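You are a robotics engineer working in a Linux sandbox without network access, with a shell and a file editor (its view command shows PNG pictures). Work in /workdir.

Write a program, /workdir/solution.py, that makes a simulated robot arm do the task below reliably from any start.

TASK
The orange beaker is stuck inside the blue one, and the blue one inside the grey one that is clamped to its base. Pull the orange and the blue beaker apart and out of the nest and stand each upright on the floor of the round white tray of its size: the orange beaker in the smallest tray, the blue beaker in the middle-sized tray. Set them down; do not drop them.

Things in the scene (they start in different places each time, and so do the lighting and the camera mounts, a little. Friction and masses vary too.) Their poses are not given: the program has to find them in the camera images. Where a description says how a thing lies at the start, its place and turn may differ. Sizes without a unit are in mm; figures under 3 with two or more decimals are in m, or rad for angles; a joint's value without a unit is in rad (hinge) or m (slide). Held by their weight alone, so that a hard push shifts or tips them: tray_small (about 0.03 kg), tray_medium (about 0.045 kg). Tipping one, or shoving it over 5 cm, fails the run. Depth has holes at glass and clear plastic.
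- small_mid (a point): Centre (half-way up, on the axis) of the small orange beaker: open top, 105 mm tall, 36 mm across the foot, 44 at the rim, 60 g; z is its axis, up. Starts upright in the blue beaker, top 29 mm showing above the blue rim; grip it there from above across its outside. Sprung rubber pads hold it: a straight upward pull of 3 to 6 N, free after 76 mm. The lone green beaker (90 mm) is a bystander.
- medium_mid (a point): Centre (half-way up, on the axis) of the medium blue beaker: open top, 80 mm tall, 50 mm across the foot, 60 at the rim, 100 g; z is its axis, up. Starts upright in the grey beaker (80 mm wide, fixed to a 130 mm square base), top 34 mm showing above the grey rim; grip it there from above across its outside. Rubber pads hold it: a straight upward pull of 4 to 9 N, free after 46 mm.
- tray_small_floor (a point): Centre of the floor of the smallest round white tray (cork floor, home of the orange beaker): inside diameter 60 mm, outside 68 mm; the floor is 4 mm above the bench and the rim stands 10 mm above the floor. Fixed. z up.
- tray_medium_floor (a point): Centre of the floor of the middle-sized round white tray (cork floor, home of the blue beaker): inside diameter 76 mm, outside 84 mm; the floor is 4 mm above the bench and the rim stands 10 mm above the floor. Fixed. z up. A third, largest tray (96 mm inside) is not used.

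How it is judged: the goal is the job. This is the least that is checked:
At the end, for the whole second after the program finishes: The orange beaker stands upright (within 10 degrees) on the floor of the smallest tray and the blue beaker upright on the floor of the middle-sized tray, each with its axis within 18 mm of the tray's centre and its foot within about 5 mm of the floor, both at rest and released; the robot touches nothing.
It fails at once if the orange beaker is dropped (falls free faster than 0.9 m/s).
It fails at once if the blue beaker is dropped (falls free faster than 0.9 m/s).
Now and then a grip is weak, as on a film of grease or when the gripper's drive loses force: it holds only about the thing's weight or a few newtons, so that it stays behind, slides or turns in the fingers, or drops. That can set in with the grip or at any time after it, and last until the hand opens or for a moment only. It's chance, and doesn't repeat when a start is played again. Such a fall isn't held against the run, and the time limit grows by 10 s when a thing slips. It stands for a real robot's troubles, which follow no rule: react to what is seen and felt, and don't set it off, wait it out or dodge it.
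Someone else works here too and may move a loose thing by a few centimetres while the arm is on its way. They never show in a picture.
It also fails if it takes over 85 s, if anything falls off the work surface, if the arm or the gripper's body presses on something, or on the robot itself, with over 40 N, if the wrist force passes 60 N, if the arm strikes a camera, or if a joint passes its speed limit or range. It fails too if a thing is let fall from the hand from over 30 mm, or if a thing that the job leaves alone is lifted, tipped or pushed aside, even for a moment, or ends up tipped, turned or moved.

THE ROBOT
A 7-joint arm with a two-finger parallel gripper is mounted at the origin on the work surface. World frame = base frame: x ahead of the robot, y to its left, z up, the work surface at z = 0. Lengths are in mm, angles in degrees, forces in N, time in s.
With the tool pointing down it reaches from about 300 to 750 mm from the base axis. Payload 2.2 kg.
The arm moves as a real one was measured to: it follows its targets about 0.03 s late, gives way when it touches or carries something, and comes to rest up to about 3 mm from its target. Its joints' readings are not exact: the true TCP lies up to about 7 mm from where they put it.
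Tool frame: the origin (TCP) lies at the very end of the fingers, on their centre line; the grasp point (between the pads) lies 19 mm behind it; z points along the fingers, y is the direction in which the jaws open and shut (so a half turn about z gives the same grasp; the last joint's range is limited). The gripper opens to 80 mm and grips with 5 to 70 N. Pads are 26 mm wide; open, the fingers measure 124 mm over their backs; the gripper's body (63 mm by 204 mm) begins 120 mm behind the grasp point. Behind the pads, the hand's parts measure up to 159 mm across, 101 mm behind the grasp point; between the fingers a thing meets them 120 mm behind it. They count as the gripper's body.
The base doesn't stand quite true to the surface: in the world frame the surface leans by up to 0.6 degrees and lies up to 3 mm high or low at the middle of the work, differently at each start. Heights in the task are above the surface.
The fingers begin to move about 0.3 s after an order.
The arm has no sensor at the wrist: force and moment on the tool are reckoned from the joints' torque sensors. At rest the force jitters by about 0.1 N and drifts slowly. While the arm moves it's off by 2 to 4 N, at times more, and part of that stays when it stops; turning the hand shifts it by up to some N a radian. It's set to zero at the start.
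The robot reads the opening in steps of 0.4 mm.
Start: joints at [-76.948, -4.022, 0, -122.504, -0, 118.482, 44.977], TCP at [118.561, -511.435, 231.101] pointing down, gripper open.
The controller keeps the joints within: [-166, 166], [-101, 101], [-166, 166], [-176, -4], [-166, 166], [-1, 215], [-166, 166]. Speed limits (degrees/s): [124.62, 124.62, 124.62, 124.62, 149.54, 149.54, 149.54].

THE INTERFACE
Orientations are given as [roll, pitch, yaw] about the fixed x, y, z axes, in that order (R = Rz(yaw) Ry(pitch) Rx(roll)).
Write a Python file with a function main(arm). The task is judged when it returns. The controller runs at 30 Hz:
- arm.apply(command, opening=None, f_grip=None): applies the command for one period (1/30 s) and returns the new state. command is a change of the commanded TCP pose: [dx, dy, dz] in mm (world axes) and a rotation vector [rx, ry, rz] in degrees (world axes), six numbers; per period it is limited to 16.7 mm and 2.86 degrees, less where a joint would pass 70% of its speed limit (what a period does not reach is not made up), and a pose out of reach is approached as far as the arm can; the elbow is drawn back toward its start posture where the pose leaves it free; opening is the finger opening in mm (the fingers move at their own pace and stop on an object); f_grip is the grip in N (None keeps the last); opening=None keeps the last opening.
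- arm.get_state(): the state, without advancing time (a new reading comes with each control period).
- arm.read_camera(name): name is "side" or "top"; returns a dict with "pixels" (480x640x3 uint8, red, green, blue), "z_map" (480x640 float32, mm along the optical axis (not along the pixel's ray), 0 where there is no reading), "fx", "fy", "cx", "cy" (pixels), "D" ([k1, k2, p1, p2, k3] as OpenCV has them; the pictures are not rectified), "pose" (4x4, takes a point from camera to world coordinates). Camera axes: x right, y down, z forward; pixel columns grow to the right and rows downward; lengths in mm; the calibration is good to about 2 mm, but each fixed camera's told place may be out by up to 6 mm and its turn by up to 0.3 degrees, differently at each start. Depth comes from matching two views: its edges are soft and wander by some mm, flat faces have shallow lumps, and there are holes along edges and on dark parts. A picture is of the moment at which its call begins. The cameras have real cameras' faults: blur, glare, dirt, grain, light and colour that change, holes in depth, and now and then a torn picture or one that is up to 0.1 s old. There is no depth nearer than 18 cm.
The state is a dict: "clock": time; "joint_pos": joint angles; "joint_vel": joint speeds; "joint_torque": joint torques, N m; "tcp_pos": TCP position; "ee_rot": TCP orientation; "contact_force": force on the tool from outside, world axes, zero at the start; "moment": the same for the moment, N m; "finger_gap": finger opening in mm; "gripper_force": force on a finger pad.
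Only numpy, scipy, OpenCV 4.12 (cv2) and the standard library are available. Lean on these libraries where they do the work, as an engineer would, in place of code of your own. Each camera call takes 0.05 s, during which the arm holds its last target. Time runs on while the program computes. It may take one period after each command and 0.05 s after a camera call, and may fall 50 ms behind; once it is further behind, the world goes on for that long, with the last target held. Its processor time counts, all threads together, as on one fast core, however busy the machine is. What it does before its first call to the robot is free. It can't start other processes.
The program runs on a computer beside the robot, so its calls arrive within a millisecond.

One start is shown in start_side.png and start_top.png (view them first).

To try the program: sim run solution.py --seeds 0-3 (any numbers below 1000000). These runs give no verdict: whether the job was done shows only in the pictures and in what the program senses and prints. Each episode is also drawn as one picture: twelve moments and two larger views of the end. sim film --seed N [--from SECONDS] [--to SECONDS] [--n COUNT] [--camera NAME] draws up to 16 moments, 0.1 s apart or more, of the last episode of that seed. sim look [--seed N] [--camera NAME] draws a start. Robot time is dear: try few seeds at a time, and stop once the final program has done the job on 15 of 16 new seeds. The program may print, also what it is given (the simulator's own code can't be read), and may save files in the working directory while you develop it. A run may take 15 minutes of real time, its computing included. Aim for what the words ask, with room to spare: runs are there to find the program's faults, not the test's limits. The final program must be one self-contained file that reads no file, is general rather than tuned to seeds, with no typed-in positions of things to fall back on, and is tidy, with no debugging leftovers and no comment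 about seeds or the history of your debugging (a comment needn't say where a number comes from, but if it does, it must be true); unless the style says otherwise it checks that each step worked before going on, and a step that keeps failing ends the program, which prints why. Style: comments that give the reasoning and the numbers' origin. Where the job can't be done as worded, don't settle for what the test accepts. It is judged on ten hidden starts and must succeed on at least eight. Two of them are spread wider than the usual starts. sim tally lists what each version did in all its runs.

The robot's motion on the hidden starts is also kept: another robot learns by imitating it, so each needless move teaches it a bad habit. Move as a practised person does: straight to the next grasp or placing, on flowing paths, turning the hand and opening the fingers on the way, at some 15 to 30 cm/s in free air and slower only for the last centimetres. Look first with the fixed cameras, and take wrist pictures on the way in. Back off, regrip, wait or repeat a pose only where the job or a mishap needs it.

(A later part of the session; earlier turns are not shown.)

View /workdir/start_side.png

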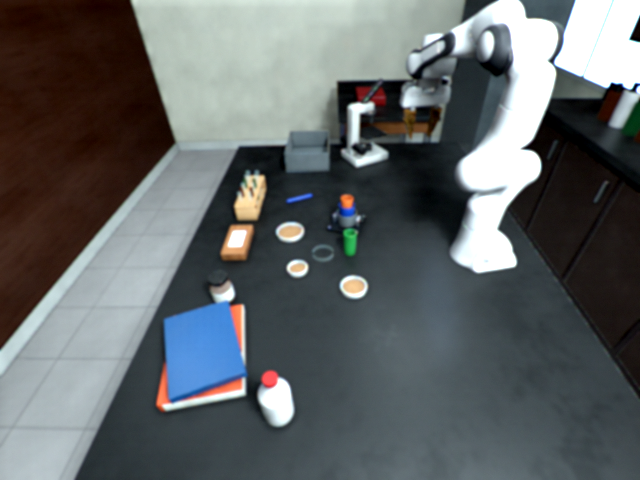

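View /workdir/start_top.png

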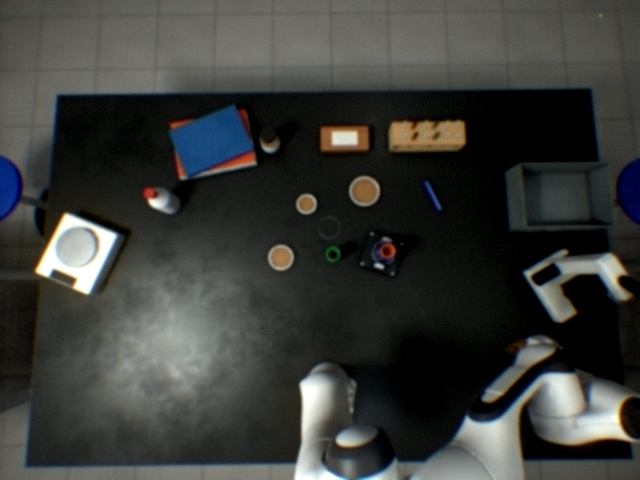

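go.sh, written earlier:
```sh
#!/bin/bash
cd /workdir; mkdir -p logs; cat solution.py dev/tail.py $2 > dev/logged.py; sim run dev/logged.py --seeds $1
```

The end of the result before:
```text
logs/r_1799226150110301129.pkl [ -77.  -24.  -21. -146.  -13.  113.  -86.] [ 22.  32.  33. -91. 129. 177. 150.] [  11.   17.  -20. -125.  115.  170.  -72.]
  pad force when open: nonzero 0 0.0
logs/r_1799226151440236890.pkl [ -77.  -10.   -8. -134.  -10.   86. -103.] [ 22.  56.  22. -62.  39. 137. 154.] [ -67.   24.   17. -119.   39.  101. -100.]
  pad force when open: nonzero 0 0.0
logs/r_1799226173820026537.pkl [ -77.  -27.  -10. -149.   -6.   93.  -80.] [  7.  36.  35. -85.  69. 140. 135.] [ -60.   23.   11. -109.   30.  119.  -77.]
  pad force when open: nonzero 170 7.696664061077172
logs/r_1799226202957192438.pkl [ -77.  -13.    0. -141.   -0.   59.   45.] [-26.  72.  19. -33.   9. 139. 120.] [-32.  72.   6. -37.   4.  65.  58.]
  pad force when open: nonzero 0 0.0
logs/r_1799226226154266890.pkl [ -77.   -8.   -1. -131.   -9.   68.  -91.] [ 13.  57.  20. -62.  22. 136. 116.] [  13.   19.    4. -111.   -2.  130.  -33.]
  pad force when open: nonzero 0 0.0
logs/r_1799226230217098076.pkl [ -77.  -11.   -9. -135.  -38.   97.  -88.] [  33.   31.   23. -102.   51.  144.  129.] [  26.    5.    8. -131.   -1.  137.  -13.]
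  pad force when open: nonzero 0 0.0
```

```bash
cd /workdir; python3 - <<'E'
import sys;sys.path.insert(0,'dev');from ed import edit
def between(a,b,new):
    s=open('solution.py').read();i=s.index(a);j=s.index(b,i);open('solution.py','w').write(s[:i]+new+s[j:])
between("# The stated ranges less","# Half the stated",'''# The stated ranges, but joint 4 stops short of the stretched elbow (-27) and joint 6 of folding the
# hand onto the forearm. Plans keep the first allowance from them if they can, else the second.
JOINT_LOW = np.array([-166, -101, -166, -176, -166, 30, -166])
JOINT_HIGH = np.array([166, 101, 166, -30, 166, 215, 166])
JOINT_ALLOWANCES = (12, 3)
''')
edit(
('''    def rehearse(self, poses, joints):
''','''    @staticmethod
    def rehearse(poses, joints, allowance):
'''),
("            if np.any(joints < JOINT_LOW) or np.any(joints > JOINT_HIGH):","            if np.min([np.degrees(joints) - JOINT_LOW, JOINT_HIGH - np.degrees(joints)]) < allowance:"),
("def plan(self, start, joints, goal, hover, probes, margin):","def plan(self, start, joints, goal, hover, probes, margin, allowance):"),
("rehearse([*poses, goal], joints)","rehearse([*poses, goal], joints, allowance)"),
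("        self.opening, self.held_gap = WIDE_OPEN, None\n","        self.opening, self.held_gap = WIDE_OPEN, None\n        self.reaching = False       # open fingers on their way to a grasp should touch nothing\n"),
('''        # A slide down the taper''','''        # The pads read exactly 0 in free air, so they feel a touch long before the joints do.
        if self.reaching and self.state["gripper_force"] > 0.3:
            self.freeze()
            raise Blocked
        # A slide down the taper'''),
('''class Failure(''','''class Blocked(Mishap):
    def __str__(self):
        return "a finger came down on something"


class Failure('''),
('''        self.note_obstacles(views, hand)
''','''        self.note_obstacles(views, hand)
        self.note_tall_things(views, hand)
'''),
('''    def skyline_without''','''    def note_tall_things(self, views, hand):
        """Add tall apparatus, which a leaning wrist could meet. It can be told from the arm only at
        the start, when all of the arm lies within 170 mm of the line from base to hand."""
        for view in views:
            points, mask = self.raised(view, np.inf)
            p = points[mask & (self.bench.height(points) > TALLEST - 30)]
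            along = np.clip(p[:, :2] @ hand.pos[:2] / length(hand.pos[:2]) ** 2, 0, 1)
            p = p[(length(p[:, :2] - along[:, None] * hand.pos[:2]) > 170) & (p[:, 2] < 600)]
            np.maximum.at(self.skyline, self.cells(p), self.bench.height(p))

    def skyline_without'''),
('''        self.exit_z = -np.inf ''','''        self.blocked = []           # grasps at which a finger met something
        self.exit_z = -np.inf '''),
)
between("    def rank(self","    def route(",'''    def rank(self, poses, start_rot, ignore=None, dislike=0):
        """Hand poses, best first: clear of neighbours, then in view, then with little turning."""
        probes = self.placed(hand_probes(WIDE_OPEN), poses)
        hits, grazes = (np.maximum(0, self.scene.intrusion(probes, spare, ignore)) for spare in (0, 1))
        costs = 200 * hits + 50 * grazes + dislike
        costs += [3 * max(0, self.squint(p) - 12) + degrees_between(start_rot, p.rot) for p in poses]
        return [poses[i] for i in np.argsort(costs)]

''')
between("        # A fallen beaker is gripped","    def placing(",'''        # A fallen beaker is best gripped a little above its middle, with the hand leaning toward the
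        # rim by half the tilt; leaning as far the other way then stands it up. The pads' low
        # corners go 8 mm past the axis, which leaves 10 mm or more above the bench.
        across, poses, dislike = unit(np.cross(UP, axis)), [], []
        for part, place, side in product((0.5, 0.35, 0.65, 0.2, 0.05), (0.6, 0.8, 0.4), (1, -1)):
            lean, jaw = np.radians(part * tilt), side * across
            along = turn(lean * across) @ -UP
            pos = foot + place * beaker.height * axis + (13 * np.sin(lean) - 8) * UP - self.offset
            poses.append(Pose(pos, np.column_stack([np.cross(jaw, along), jaw, along])))
            dislike.append(300 * abs(part - 0.5) + 100 * abs(place - 0.6))
        return self.rank(poses, now, beaker, np.array(dislike))

''')
edit(
("from collections import deque, namedtuple\n","from collections import deque, namedtuple\nfrom itertools import product\n"),
('''    def plan_carry(self, beaker, held, start, joints, hover=HOVER, margin=CARRY_MARGIN):
''','''    def plan_carry(self, beaker, held, start, joints, hover=HOVER, margin=CARRY_MARGIN,
                   allowances=JOINT_ALLOWANCES):
'''),
('''        for goal in self.rank(goals, start.rot):
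            found = self.plan(start, joints, goal, hover, probes, margin)
''','''        for allowance, goal in product(allowances, self.rank(goals, start.rot)):
            found = self.plan(start, joints, goal, hover, probes, margin, allowance)
'''),
('''        for goal in self.grasps(beaker):
            found = self.plan(self.departure(), self.hand.joints, goal, HOVER + 8,
                              hand_probes(WIDE_OPEN), GATE)
''','''        goals = [goal for goal in self.grasps(beaker)
                 if not any(length(goal.pos - bad.pos) < 10 and degrees_between(goal.rot, bad.rot) < 8
                            for bad in self.blocked)]
        for allowance, goal in product(JOINT_ALLOWANCES, goals):
            found = self.plan(self.departure(), self.hand.joints, goal, HOVER + 8,
                              hand_probes(WIDE_OPEN), GATE, allowance)
'''),
('''            if tilt_of(rot[:, 2]) < 20 or self.plan_carry(beaker, held, poses[-1], track[-2]):
''','''            if tilt_of(rot[:, 2]) < 20 or self.plan_carry(beaker, held, poses[-1], track[-2],
                                                          allowances=[allowance]):
'''),
("               for y, z in ((0, 0), (5, 0), (14, -20), (22, -40), (31, -60), (40, -80))]","               for y, z in ((0, 0), *zip(np.linspace(5, 40, 9), np.linspace(0, -80, 9)))]"),
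("for x in (-13, 13) for side in (-1, 1)\n","for x in (-13, 0, 13) for side in (-1, 1)\n"),
("        self.held, hand.opening = None, WIDE_OPEN\n","        self.held, hand.opening, hand.reaching = None, WIDE_OPEN, False\n"),
)
between("    def pick(self","    def grip(",'''    def pick(self, beaker):
        goal, plan = self.plan_grasp(beaker)
        self.set_off(*plan)
        try:
            goal = self.reach(beaker, goal)
        except Blocked:
            self.blocked.append(goal)
            raise
        # With 17 mm left the tips are past the rim, and the rest takes about as long as the
        # fingers need to start (0.3 s): that is the moment to order them shut.
        self.hand.opening = beaker.foot - 15
        self.hand.descend(goal.pos[2] + 0.5)
        self.grip(beaker)

    def reach(self, beaker, goal):
        """Correct the grasp by sight and come down to 17 mm above it; returns the corrected grasp."""
        hand, scene = self.hand, self.scene
        foot, rot = scene.beakers[beaker]
        top = (beaker_shape(beaker)[0].corners @ rot.T + foot)[:, 2].max()
        gate = top - self.offset[2] - goal.pos[2] + GATE
        self.exit_z = goal.pos[2] + gate + GATE
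        hand.reaching = True
        offset, seen = self.sight(goal, gate, lambda view: self.measure_grasp(view, beaker))
        goal = Pose(goal.pos + (seen - foot) - (offset - self.offset), goal.rot)
        self.offset, scene.beakers[beaker] = offset, Pose(seen, rot)
        if length(seen - foot) > 12:
            raise Mishap("it has moved, and perhaps turned")
        self.aim(goal, gate, (0, CLOSE_SPEED))
        if hand.descend(goal.pos[2] + 17):
            raise Blocked
        hand.reaching = False
        return goal

''')
between("        # Its two ends look much alike","    def search(self",'''        # Its two ends look much alike, so the winner is weighed against its reverse. And a beaker
        # seldom rests just off upright, on its rim or just off the bench: those lose a close call.
        axis = best.rot[:, 2]
        under = self.bench.under(best.pos + beaker.height / 2 * axis)
        if abs(axis[2]) > 0.9:
            resting = [self.fit_standing(views, beaker, under + TRAY_FLOOR * UP)]
        else:
            taper = (beaker.rim - beaker.foot) / 2 / beaker.height
            resting = [fit(views, beaker.tint, shape,
                           under - way * beaker.height / 2 + beaker.foot / 2 * UP,
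                           stand_up(unit(way + taper * UP)).T, slack=(20, 20, 2), tilt=(0, 0, 20))
                       for way in np.outer((1, -1), unit(axis * [1, 1, 0]))]
        reverse = fit(views, beaker.tint, shape, best.pos + beaker.height * axis, stand_up(-axis).T,
                      slack=30, tilt=30)
        best, resting = max(best, reverse, key=score), max(resting, key=score)
        best = resting if score(resting) > 0.85 * score(best) else best
        return best, score(best)

''')
edit(("for attempt in range(1, 13):","for attempt in range(1, 31):"),
('''            if pose and (scene.is_nested(beaker, pose.pos) or last and length(pose.pos - last.pos) < 4):
''','''            still = pose and last and length(pose.pos - last.pos) < 3
            if still or pose and scene.is_nested(beaker, pose.pos):
'''),
('''            last = pose
            if not pose and attempt in (2, 4):
                self.step_aside()
''','''            last, misses = pose, misses + (not pose)
            if not pose and misses in (2, 5):
                self.step_aside()
'''),
('''        last = None
        for attempt in range(1, 31):''','''        last, misses = None, 0
        for _ in range(30):         # about 8 s of looking'''),
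)
E
mv logs/* old/; dev/go.sh 6 dev/d2.py;  dev/go.sh 10 dev/d1.py; dev/go.sh 12-13 dev/d2.py
```

```text
seed 6: ran (25.59 s, 5.26 s of it while the program computed)
  peaks (forces smoothed over 0.04 s; joint_speed as a share of its limit): {'wrist_N': 8.87, 'joint_speed': 0.51}
  printed:
    letting go at 11.6833
    12.4 s, blue beaker: the beaker slipped out of the fingers.
    Stopped: the blue beaker is nowhere to be seen at rest.
    logs/r_1799226385164439472 end 24.2917
seed 6 drawn, picture: /workdir/pics/film_27_6.png
1 run
seed 10: ran (26.52 s, 1.64 s of it while the program computed)
  peaks (forces smoothed over 0.04 s; joint_speed as a share of its limit): {'wrist_N': 8.01, 'joint_speed': 0.52}
  printed:
    letting go at 4.275
    5.0 s, orange beaker: the beaker slipped out of the fingers.
    Done: both beakers are seen standing in their trays.
    logs/r_1799226437109531126 end 25.225
seed 10 drawn, picture: /workdir/pics/film_28_10.png
1 run
seed 12: ran (25.94 s, 1.51 s of it while the program computed)
  peaks (forces smoothed over 0.04 s; joint_speed as a share of its limit): {'wrist_N': 7.58, 'joint_speed': 0.53}
  printed:
    6.6 s, orange beaker: it touched down too high.
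    letting go at 12.1167
    12.8 s, blue beaker: the beaker slipped out of the fingers.
    Stopped: the blue beaker has landed upside down.
    logs/r_1799226490693883983 end 24.6417
seed 13: ran (28.02 s, 1.32 s of it while the program computed)
  peaks (forces smoothed over 0.04 s; joint_speed as a share of its limit): {'wrist_N': 28.19, 'joint_speed': 0.51}; upsets: ['tray_small was moved 32 mm at 7.0 s']
  printed:
    letting go at 13.7
    14.4 s, blue beaker: the beaker slipped out of the fingers.
    23.4 s, blue beaker: it touched down too high.
    24.3 s, blue beaker: the hand met an unexpected force.
    Done: both beakers are seen standing in their trays.
    logs/r_1799226486453057790 end 26.7167
seed 12 drawn, picture: /workdir/pics/film_30_12.png
seed 13 drawn, picture: /workdir/pics/film_30_13.png
2 run
```

```bash
cd /workdir; python3 dev/rep.py logs/r_1799226490693883983 | grep -v ' x2 '| cut -c1-170 | sed -n '/pick in/,$p';  python3 dev/rep.py logs/r_1799226486453057790 | grep -v ' x2 '| cut -c1-170 | sed -n '/recover/,$p'; python3 dev/rep.py logs/r_1799226385164439472 | grep 'search out'; python3 dev/tr.py logs/r_1799226490693883983 5.8 6.8 2;  python3 dev/tr.py logs/r_1799226486453057790 22.8 25 2; python3 - <<'E'
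import sys;sys.path.insert(0,'dev')
from show import *
L=load('logs/r_1799226486453057790');n=len(L['pics'])
sheet(tiles(load('logs/r_1799226490693883983'),[6,7,8,9,10])+tiles(L,range(n-9,n-1))+tiles(load('logs/r_1799226385164439472'),[16,18]),f='pics/a.png')
E
```

View /workdir/pics/a.png

View /workdir/pics/film_30_12.png

View /workdir/pics/film_27_6.png

```text
0.30 pick in 
2.68      #2 orange x1 [ 527.9 -162.4   24.4] moved [ 1.7  0.4 -0.9] tilt [0. 0.] sup 0.77
2.68      #2 fingers x1 [ 527.2 -161.7  173.1] moved [3.  0.7 7. ] tilt [0.1 0.1] sup 0.55
2.80      #3 orange x1 [ 527.7 -161.7   24.6] moved [ 1.4  1.1 -0.7] tilt [0. 0.] sup 0.81
2.80      #3 fingers x1 [ 531.5 -159.9  165.7] moved [5.  1.9 5.4] tilt [-0.   0.1] sup 0.68
2.80 sight out [[   3.7   -1.6    8.7] [ 527.8 -162.    24.5]]
3.80      #5 tray x1 [655.4 -47.9   6.4] moved [ 4.5 -4.7  0. ] tilt [-0. -0.] sup 0.48
3.80      #5 tray x1 [650.3 -43.1   6.4] moved [-0.5  0.1  0. ] tilt [ 0. -0.] sup 0.94
4.20 grip out (40.19800000000001, 34.99999199935701, array([-2.1,  0.8,  0. ]), array([ 3.7, -1.6,  8.7]))
4.20 carry in 
6.02      #6 fingers x1 [649.1 -43.5 141.9] moved [ 1.   0.9 -0.9] tilt [-0.   0.2] sup 0.55
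6.02      #6 orange x1 [649.5 -42.4  59.2] moved [ 0.8 -0.5  3.3] tilt [-1.6 -1.5] sup 0.86
6.02      #6 orange x1 [649.7 -43.3  59. ] moved [ 0.2 -0.9 -0.2] tilt [-1.7 -0.6] sup 0.86
6.02      #6 tray x1 [655.8 -45.2   6.4] moved [ 5.5 -2.1  0. ] tilt [-0. -0.] sup 0.69
6.13      #7 fingers x1 [652.  -43.2 134.9] moved [ 1.4  0.4 -0.8] tilt [-0.1  0.1] sup 0.52
6.13      #7 orange x1 [650.3 -42.7  48.1] moved [-1.2 -1.  -0.8] tilt [-0.2 -1. ] sup 0.83
6.13      #7 orange x1 [650.4 -43.2  48.1] moved [ 0.1 -0.5  0.1] tilt [-0.2 -0.5] sup 0.84
6.13      #7 tray x1 [656.  -45.9   6.5] moved [ 0.2 -0.7  0. ] tilt [-0. -0.] sup 0.61
6.13 sight out [[  4.9  -0.9   7.9] [  0.    0.5  84.8] [  0.3   2.4 -20.2] [655.9 -45.5   6.5]]
6.63 set_down out (array([-1.1, -1.5, 10.1]), np.False_)
6.63 carry in 
7.28      #8 fingers x1 [656.8 -47.5 142.9] moved [ 0.2 -0.8 -0.1] tilt [ 0.2 -0.2] sup 0.59
7.28      #8 orange x1 [657.2 -47.7  60.6] moved [0.5 0.3 2.5] tilt [-1.6  0.4] sup 0.80
7.28      #8 orange x1 [657.1 -47.3  61. ] moved [-0.1  0.5  0.4] tilt [-1.5 -0.1] sup 0.81
7.28      #8 tray x1 [655.7 -46.6   6.5] moved [-0.3 -0.7  0. ] tilt [-0. -0.] sup 0.67
7.40      #9 fingers x1 [655.4 -46.9 136.8] moved [ 0.   0.  -0.7] tilt [-0.1 -0.2] sup 0.60
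7.40      #9 orange x1 [654.8 -47.4  51.5] moved [ 0.  -0.1 -0.4] tilt [ 0.6 -0.7] sup 0.88
7.40      #9 orange x1 [654.9 -48.   51.5] moved [ 0.1 -0.6 -0. ] tilt [ 0.5 -0.3] sup 0.87
7.40      #9 tray x1 [656.6 -45.1   6.5] moved [ 0.9  1.5 -0. ] tilt [-0. -0.] sup 0.70
7.40 sight out [[  5.   -1.3   7.5] [  0.1   0.2  83.6] [  0.6   1.1 -21.4] [656.1 -45.8   6.5]]
8.30 set_down out (array([ 0.3, -1.3,  1.1]), np.True_)
8.30 release in 
8.82      #10 tray x1 [ 614.9 -115.4    6.5] moved [-41.7 -70.4   0. ] tilt [-0.  0.] sup 0.38
8.82      #10 orange x1 [656.9 -46.9  10.5] moved [ 0.3 -1.8 -0. ] tilt [0. 0.] sup 0.74
8.82 pick in 
10.13      #11 blue x1 [ 528.6 -161.5   21.1] moved [ 2.4  1.3 -0.1] tilt [0. 0.] sup 0.96
10.13      #11 fingers x1 [ 528.4 -163.2  134. ] moved [-0.1  0.2  0.9] tilt [-0.2 -0.2] sup 0.67
10.25      #12 blue x1 [ 528.4 -162.4   20.6] moved [ 2.2  0.4 -0.6] tilt [0. 0.] sup 0.90
10.25      #12 fingers x1 [ 524.3 -165.8  126.6] moved [-0.4 -0.7 -0.5] tilt [-0.1 -0.2] sup 0.67
10.25 sight out [[   4.8   -1.5    7.7] [ 528.5 -162.    20.9]]
11.25      #14 tray x1 [478.2 326.1   2.9] moved [ 0.  -0.3  0. ] tilt [-0. -0.] sup 0.71
11.25      #14 tray x1 [478.1 326.3   2.9] moved [-0.1 -0.1  0. ] tilt [0. 0.] sup 0.93
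11.48 grip out (56.516000000000005, 35.00006013200618, array([-1. , -0.6,  0.8]), array([ 4.8, -1.5,  7.7]))
11.48 carry in 
12.82 recover in 
13.70 search out (array([437.3,  27.8,  28.2]), array([ 0.7, -0.7,  0.1]))
14.05 search out (array([438.1,  27.9,  28.5]), array([ 0.6, -0.8,  0.1]))
14.10      #18 tray x1 [478.1 326.4   2.9] moved [0.1 0.1 0. ] tilt [-0. -0.] sup 0.87
14.10      #18 tray x1 [478.1 326.2   2.9] moved [-0.  -0.1  0. ] tilt [0. 0.] sup 0.95
14.10 pick in 
15.51      #19 blue x1 [437.4  38.4  28.2] moved [-0.7 10.5 -0.3] tilt [ 36.8 -43.7] sup 0.57
15.51      #19 blue x1 [437.3  39.2  28. ] moved [-0.9 11.3 -0.6] tilt [ 36.8 -43.7] sup 0.54
15.51      #19 fingers x1 [458.5  -0.8  82.5] moved [ 0.6 -3.  -3.2] tilt [-25.4  30. ] sup 0.76
15.62      #20 blue x1 [437.6  34.   27.2] moved [-0.5  6.1 -1.3] tilt [ 36.8 -43.7] sup 0.67
15.62      #20 blue x1 [438.   35.8  26.8] moved [-0.1  7.9 -1.8] tilt [ 36.8 -43.7] sup 0.61
15.62      #20 fingers x1 [459.8   1.5  78.8] moved [ 0.6 -2.  -2.8] tilt [-25.2  29.9] sup 0.77
15.62 sight out [[  5.4  -4.    4.7] [437.5  36.2  27.7]]
16.82      #22 tray x1 [477.8 326.7   2.9] moved [-0.2  0.5  0. ] tilt [ 0. -0.] sup 0.79
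16.82      #22 tray x1 [477.9 326.3   2.9] moved [-0.2  0.1  0. ] tilt [-0.  0.] sup 0.94
17.06 grip out (54.526, 33.76506905779934, array([-1.8, -0.3,  0.1]), array([ 5.4, -4. ,  4.7]))
17.06 carry in 
20.71      #23 fingers x1 [474.2 323.7  85. ] moved [-0.7  1.5 -0.7] tilt [ 6.4 38.5] sup 0.67
20.71      #23 blue x1 [472.  322.7  51.6] moved [-2.  -2.1 -1.1] tilt [3.9 4. ] sup 0.68
20.71      #23 blue x1 [471.6 325.9  53.4] moved [-0.4  3.1  1.8] tilt [4.4 0.6] sup 0.64
20.71      #23 tray x1 [477.8 324.3   2.9] moved [-0.1 -2.   0. ] tilt [ 0. -0.] sup 0.85
20.82      #24 fingers x1 [474.7 324.6  78. ] moved [-0.5  1.2 -1.3] tilt [ 6.4 38.7] sup 0.64
20.82      #24 blue x1 [470.5 325.4  45.1] moved [-4.2 -0.4 -0.6] tilt [5.8 2.2] sup 0.71
20.82      #24 blue x1 [470.3 327.3  46.4] moved [-0.2  1.9  1.3] tilt [5.8 0.2] sup 0.70
20.82      #24 tray x1 [477.7 324.2   2.9] moved [-0.1 -0.2  0. ] tilt [ 0. -0.] sup 0.86
20.82 sight out [[  4.8  -2.6   3.7] [-20.3  -3.6  24.3] [ 35.4   2.6 -32.7] [477.8 324.2   2.9]]
21.69 set_down out (array([-1.1, -0.9,  0.9]), np.True_)
21.69 release in 
22.21      #25 tray x1 [480.7 322.    2.9] moved [ 3.  -2.1  0. ] tilt [ 0. -0.] sup 0.75
22.21      #25 blue x1 [479.2 327.4   7. ] moved [-1.5  5.4  0. ] tilt [0. 0.] sup 0.47
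23.31      #27 tray x1 [591.7  16.6   6.5] moved [-64.9  61.7  -0. ] tilt [ 0. -0.] sup 0.33
23.31      #27 tray x1 [651.7 -44.5   6.5] moved [-4.9  0.6  0. ] tilt [-0. -0.] sup 0.80
23.31      #27 tray x1 [480.7 321.8   3. ] moved [-0.  -0.2  0. ] tilt [-0. -0.] sup 0.84
23.31      #27 tray x1 [486.6 320.7   3. ] moved [ 5.9 -1.4 -0. ] tilt [-0. -0.] sup 0.34
23.31 recover in 
24.19 search out (array([479.2, 318.2,  87. ]), array([ 0. ,  0.1, -1. ]))
24.55      #31 tray x1 [480.7 321.5   3. ] moved [ 0.  -0.3  0. ] tilt [-0. -0.] sup 0.87
24.55      #31 tray x1 [482.5 323.1   3. ] moved [ 1.9  1.2 -0. ] tilt [-0. -0.] sup 0.30
24.55 search out (array([479.8, 317.8,  86.2]), array([-0. ,  0.1, -1. ]))
24.55 pick in 
14.40 recover in 
15.19 search out (array([449.7, 140.4,  28.7]), array([ 0.3, -0.9,  0.1]))
15.45      #18 tray x1 [ 550.1 -132.5    3.4] moved [2.4 0.5 0. ] tilt [-0. -0.] sup 0.86
15.45      #18 tray x1 [ 548.3 -133.2    3.4] moved [ 0.7 -0.2  0. ] tilt [0. 0.] sup 0.94
15.45 search out (array([449.8, 140.3,  28.6]), array([ 0.3, -0.9,  0.1]))
15.45 pick in 
19.13      #19 blue x1 [449.8 139.8  28. ] moved [ 0.1 -0.5 -0.6] tilt [ 17.8 -54.3] sup 0.85
19.13      #19 blue x1 [449.8 139.8  28. ] moved [ 0.1 -0.5 -0.6] tilt [ 17.8 -54.3] sup 0.85
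19.13      #19 fingers x1 [457.2 108.5  82.1] moved [-1.3  0.3  1.3] tilt [-1.6  3.9] sup 0.68
19.25      #20 blue x1 [449.8 141.2  28.8] moved [0.1 1.  0.2] tilt [ 17.8 -54.3] sup 0.88
19.25      #20 blue x1 [449.6 141.3  28.8] moved [-0.1  1.   0.2] tilt [ 17.8 -54.3] sup 0.88
19.25      #20 fingers x1 [457.7 108.8  75.7] moved [-1.3  0.4  0.1] tilt [-1.5  3.9] sup 0.64
19.25 sight out [[ -0.9  -3.5   5.2] [449.7 140.6  28.4]]
20.48      #22 tray x1 [ 548.4 -133.2    3.4] moved [ 0.1 -0.   0. ] tilt [ 0. -0.] sup 0.05
20.48      #22 tray x1 [ 548.  -133.2    3.4] moved [-0.3 -0.   0. ] tilt [-0. -0.] sup 0.94
20.72 grip out (52.53600000000001, 34.93118824699195, array([ 7.5, -0.6,  1.7]), array([-0.9, -3.5,  5.2]))
20.72 carry in 
23.22      #23 fingers x1 [ 546.3 -138.6   84.9] moved [ 0.2  1.9 -0.7] tilt [  8. -56.] sup 0.75
23.22      #23 blue x1 [ 542.3 -131.6   56.1] moved [-2.7 -0.3  3.6] tilt [3.6 0.5] sup 0.83
23.22      #23 blue x1 [ 542.  -130.8   56.5] moved [-0.4  0.9  0.4] tilt [ 3.9 -0.9] sup 0.84
23.22      #23 tray x1 [ 590.4 -116.1    3.4] moved [42.4 17.1 -0. ] tilt [-0. -0.] sup 0.04
23.34      #24 fingers x1 [ 550.5 -137.5   84.9] moved [0.1 5.1 0.5] tilt [  8.1 -56.2] sup 0.70
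23.34      #24 blue x1 [ 547.3 -133.8   55.5] moved [-1.7 -2.7  3.2] tilt [2.7 2.6] sup 0.87
23.34      #24 blue x1 [ 547.  -132.2   56. ] moved [-0.3  1.6  0.5] tilt [3.2 0.6] sup 0.88
23.34      #24 tray x1 [ 490.3 -156.8    3.4] moved [-57.7 -23.6   0. ] tilt [0. 0.] sup 0.30
23.34 sight out [[  -0.8   -0.     5.1] [  29.4   -2.6   -2.9] [ -49.8    1.3  -13.4] [ 548.  -133.2    3.4]]
23.38 set_down out (array([-0. ,  1.4, 47.5]), np.False_)
23.38 carry in 
24.07      #25 fingers x1 [ 550.5 -136.1   89.7] moved [-0.5  3.8  1.8] tilt [  8.2 -56.1] sup 0.71
24.07      #25 blue x1 [ 546.6 -132.6   58.1] moved [-0.1 -3.2 -2.9] tilt [ 3.8 -3.5] sup 0.86
24.07      #25 blue x1 [ 546.5 -134.8   57.8] moved [-0.1 -2.2 -0.3] tilt [ 3.9 -0.5] sup 0.87
24.07      #25 tray x1 [ 550.8 -104.8    3.4] moved [ 2.8 28.4 -0. ] tilt [ 0. -0.] sup 0.05
24.19      #26 fingers x1 [ 552.4 -143.1   81.1] moved [-0.1 -0.7 -0.9] tilt [  8.1 -56.2] sup 0.73
24.19      #26 blue x1 [ 547.6 -137.5   53.6] moved [-0.6 -0.7  1.2] tilt [4.6 2.9] sup 0.84
24.19      #26 blue x1 [ 547.3 -134.9   54.8] moved [-0.3  2.6  1.1] tilt [4.9 0.5] sup 0.87
24.19      #26 tray x1 [ 582.9 -108.5    3.4] moved [34.9 24.7 -0. ] tilt [ 0. -0.] sup 0.25
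24.26 carry in 
25.02      #27 fingers x1 [ 551.  -139.5   85.6] moved [-0.2  1.2  0.2] tilt [  8.2 -56.1] sup 0.73
25.02      #27 blue x1 [ 547.1 -135.9   55.8] moved [ 0.5 -2.8 -1.2] tilt [4.1 1.2] sup 0.87
25.02      #27 blue x1 [ 546.8 -134.9   56.2] moved [-0.3  0.9  0.4] tilt [4.6 0.2] sup 0.87
25.02      #27 tray x1 [ 483.1 -165.     3.4] moved [-65.  -31.8   0. ] tilt [-0.  0.] sup 0.29
25.14      #28 fingers x1 [ 552.8 -140.4   81.5] moved [-0.6  1.  -0.4] tilt [  8.1 -56.2] sup 0.77
25.14      #28 blue x1 [ 548.  -134.2   53.1] moved [-0.2  0.1  0.3] tilt [5.8 0.8] sup 0.85
25.14      #28 blue x1 [ 548.2 -134.2   53.1] moved [ 0.3  0.  -0.1] tilt [5.3 0.9] sup 0.84
25.14      #28 tray x1 [ 487.8 -152.2    3.4] moved [-60.2 -19.   -0. ] tilt [-0.  0.] sup 0.36
25.14 sight out [[  -1.2    1.     5. ] [  29.5   -2.6   -2.1] [ -49.7    1.7  -12.5] [ 548.  -133.2    3.4]]
25.18 set_down out (array([ 2.3, -1.8, 44.9]), np.False_)
25.18 release in 
25.72      #29 tray x1 [ 490.4 -161.5    3.4] moved [-57.6 -28.3   0. ] tilt [-0.  0.] sup 0.30
25.72      #29 blue x1 [ 550.1 -131.2    7.4] moved [2.1 2.  0. ] tilt [ 0. -0.] sup 0.78
26.56      #31 tray x1 [674.1 149.3   3. ] moved [-0.1  0.2  0. ] tilt [ 0. -0.] sup 0.92
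26.56      #31 tray x1 [674.7 152.2   3. ] moved [0.5 3.1 0. ] tilt [0. 0.] sup 0.91
26.56      #31 tray x1 [590.  -52.6   3.4] moved [42.  80.6 -0. ] tilt [0. 0.] sup 0.19
26.56      #31 tray x1 [ 549.3 -133.1    3.4] moved [1.3 0.1 0. ] tilt [-0. -0.] sup 0.66
13.43 search out (array([438.4, -19.1,  60.5]), array([-1.,  0., -0.]))
19.69 search out (array([360.7, -11.2,  47.9]), array([ 1. , -0.2,  0.2]))
22.20 search out (array([437.3, -18. ,  64.3]), array([-1. ,  0.1, -0.1]))
24.19 search out (array([438.8, -21.8,  59.8]), array([-1. ,  0. , -0.1]))
5.80 [ 129.3  123.8 -142.4] [627.1 -58.8 154.8] [-179.9    0.2  -76.7] [-2.7  0.9  0.2] 21 40.2 35.0
5.87 [  96.5   92.4 -118.9] [635.9 -50.2 145. ] [-179.9    0.2  -76.7] [-2.1  0.3 -0.3] 21 40.2 35.0
5.93 [ 58.4  55.9 -92.7] [642.2 -44.6 137.3] [-180.     0.2  -76.7] [ 0.2  2.2 -0.5] 21 40.2 35.0
6.05 [  20.8   19.9 -123.4] [646.8 -41.6 128.4] [180.    0.2 -76.8] [ 0.1  1.9 -0.4] 21 40.2 35.0
6.17 [  0.2  -0.1 -56. ] [646.7 -43.6 123.7] [180.    0.1 -76.9] [-2.6  0.4  1. ] 21 40.2 35.0
6.23 [  2.7  -1.2 -55.7] [646.6 -44.1 121.5] [180.    0.1 -77. ] [-2.6 -0.8  0.6] 21 40.2 35.0
6.30 [  8.4  -3.7 -55.2] [646.6 -43.9 118.3] [180.    0.  -76.9] [-1.9 -0.  -0.1] 21 40.2 35.0
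6.37 [ 14.2  -6.3 -55.9] [647.1 -43.7 114.1] [179.9  -0.  -76.9] [-0.8 -0.4  0.2] 21 40.2 35.0
6.43 [ 16.7  -7.4 -58. ] [647.9 -44.  109.5] [179.9  -0.1 -76.9] [-1.  -0.1 -0.8] 21 40.2 35.0
6.50 [ 14.4  -6.4 -59.5] [648.8 -45.  105.1] [179.9  -0.1 -77. ] [-2.8  0.  -0.5] 21 40.2 35.0
6.57 [  8.8  -3.9 -57.2] [649.7 -45.9 101.1] [179.9  -0.1 -77. ] [-3.1 -0.6  0.3] 21 40.2 35.0
6.63 [  3.   -1.3 -50.3] [650.4 -46.4  97.5] [179.9  -0.2 -77. ] [-3.2  0.4  8.4] 21 40.2 35.0
6.70 [0.  0.  3.5] [651.6 -45.9  97.5] [-179.9   -0.2  -77. ] [-1.9 -0.5  2.6] 21 40.2 35.0
6.77 [ 0.   0.  18.6] [651.8 -45.9  97.6] [-179.9   -0.2  -77. ] [-1.9  0.1  3.3] 21 40.2 35.0
22.81 [  66.3 -185.7  -33.8] [528.3 -87.4 117.7] [-176.2   64.1  103.5] [ 6.2  4.5 -1.5] 35 52.5 35.0
22.88 [  63.7 -178.4  -50.7] [532.7 -99.7 115.2] [-176.2   68.4  103.1] [ 6.   3.7 -1.2] 35 52.5 35.0
22.94 [  57.5 -161.   -81.5] [ 536.9 -111.3  111.5] [-176.2   72.4  102.7] [ 5.   4.6 -1.8] 35 52.5 35.0
23.01 [  46.5 -130.4 -110.7] [ 540.8 -121.6  105.1] [-176.3   75.9  102.3] [ 6.2  4.4 -2.4] 35 52.5 35.0
23.07 [  32.4  -90.8 -123.2] [ 543.9 -129.8   95.8] [-176.5   78.6  101.9] [ 4.3  3.9 -2.7] 35 52.5 35.0
23.14 [  18.4  -51.7 -113.4] [ 546.2 -135.3   85.4] [-176.7   80.5  101.6] [ 5.4  4.3 -2.6] 35 52.5 35.0
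23.26 [   6.8  -18.9 -142.5] [ 550.1 -139.4   78.7] [-170.8   82.3  107.4] [6.  2.6 5.1] 35 52.5 35.0
23.38 [  0.1  -0.1 -56. ] [ 552.3 -138.3   78.6] [-174.1   82.2  104.1] [ 4.7  1.8 13.2] 35 52.5 35.0
23.49 [0.  0.  3.5] [ 551.8 -139.3   78.6] [-172.9   82.3  105.3] [ 4.4  2.4 15.2] 35 52.5 35.0
23.56 [ 0.   0.  18.6] [ 552.  -139.4   78.6] [-173.4   82.2  104.7] [ 4.6  1.9 13.4] 35 52.5 35.0
23.62 [ 0.   0.  47.6] [ 552.2 -139.    78.7] [-174.3   82.2  103.9] [5.  1.6 9.6] 35 52.5 35.0
23.69 [ 0.6 -0.8 76.5] [ 552.  -138.3   79.2] [-175.1   82.2  103.1] [4.6 2.4 1.8] 35 52.5 35.0
23.76 [ 3.  -3.9 76.7] [ 551.5 -137.3   80.1] [-177.7   82.1  100.6] [ 5.5  4.5 -5.1] 35 52.5 35.0
23.82 [ 6.3 -8.3 41.3] [ 551.3 -136.9   83.3] [-179.3   82.    99. ] [ 5.2  4.5 -3.4] 35 52.5 35.0
23.89 [  8.6 -11.4 -13.1] [ 551.5 -137.5   87.3] [-179.8   82.    98.5] [ 4.7  3.1 -1.7] 35 52.5 35.0
23.96 [  8.6 -11.3 -58.8] [ 552.1 -138.6   87.5] [-179.7   81.9   98.5] [ 4.1  4.7 -2.2] 35 52.5 35.0
24.02 [  10.7  -14.1 -151.9] [ 551.7 -139.8   82.8] [-178.2   81.6  100.1] [ 5.7  3.6 -1.3] 35 52.5 35.0
24.14 [   0.6   -0.8 -115.4] [ 553.2 -142.3   77. ] [-171.2   82.2  107.1] [ 4.8  3.3 15.7] 35 52.5 35.0
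24.26 [   0.     0.  -104.2] [ 555.7 -142.3   76.9] [-170.9   82.2  107.4] [ 5.7  1.2 24.9] 35 52.5 35.0
24.38 [0.  0.  3.5] [ 556.8 -143.6   77.3] [-167.3   82.3  111. ] [ 5.6  3.5 -0.9] 35 52.5 35.0
24.44 [ 0.   0.  18.6] [ 557.4 -143.4   76.9] [-169.    82.   109.3] [ 5.2  3.6 -2.6] 35 52.5 35.0
24.51 [ 0.   0.  47.6] [ 557.2 -143.4   77.5] [-169.5   82.   108.8] [ 6.2  3.4 -3.1] 35 52.5 35.0
24.57 [-0.3  0.4 77.8] [ 557.  -143.4   80.4] [-170.2   82.1  108.1] [ 6.1  4.5 -5.1] 35 52.5 35.0
24.64 [-2.   2.1 81.2] [ 557.1 -143.1   85.4] [-170.5   82.2  107.9] [ 5.9  3.9 -5.4] 35 52.5 35.0
24.71 [-5.4  5.6 43.5] [ 557.2 -142.6   91.8] [-170.8   82.1  107.6] [ 5.   4.2 -4.7] 35 52.5 35.0
24.77 [ -8.7   8.9 -18.1] [ 556.8 -142.1   96.3] [-171.1   82.   107.2] [ 4.7  4.4 -3.6] 35 52.5 35.0
24.84 [ -9.9  10.2 -71.7] [ 555.6 -141.5   95.4] [-170.6   81.8  107.7] [ 5.3  4.  -1.6] 35 52.5 35.0
24.91 [ -8.4   8.7 -93.5] [ 553.8 -140.9   89.1] [-169.1   81.7  109.2] [ 5.8  4.3 -2.1] 35 52.5 35.0
24.98 [  -8.4    8.6 -160.3] [ 552.  -140.7   80.3] [-168.8   81.8  109.6] [ 5.7  4.4 -1.4] 35 52.5 35.0
```

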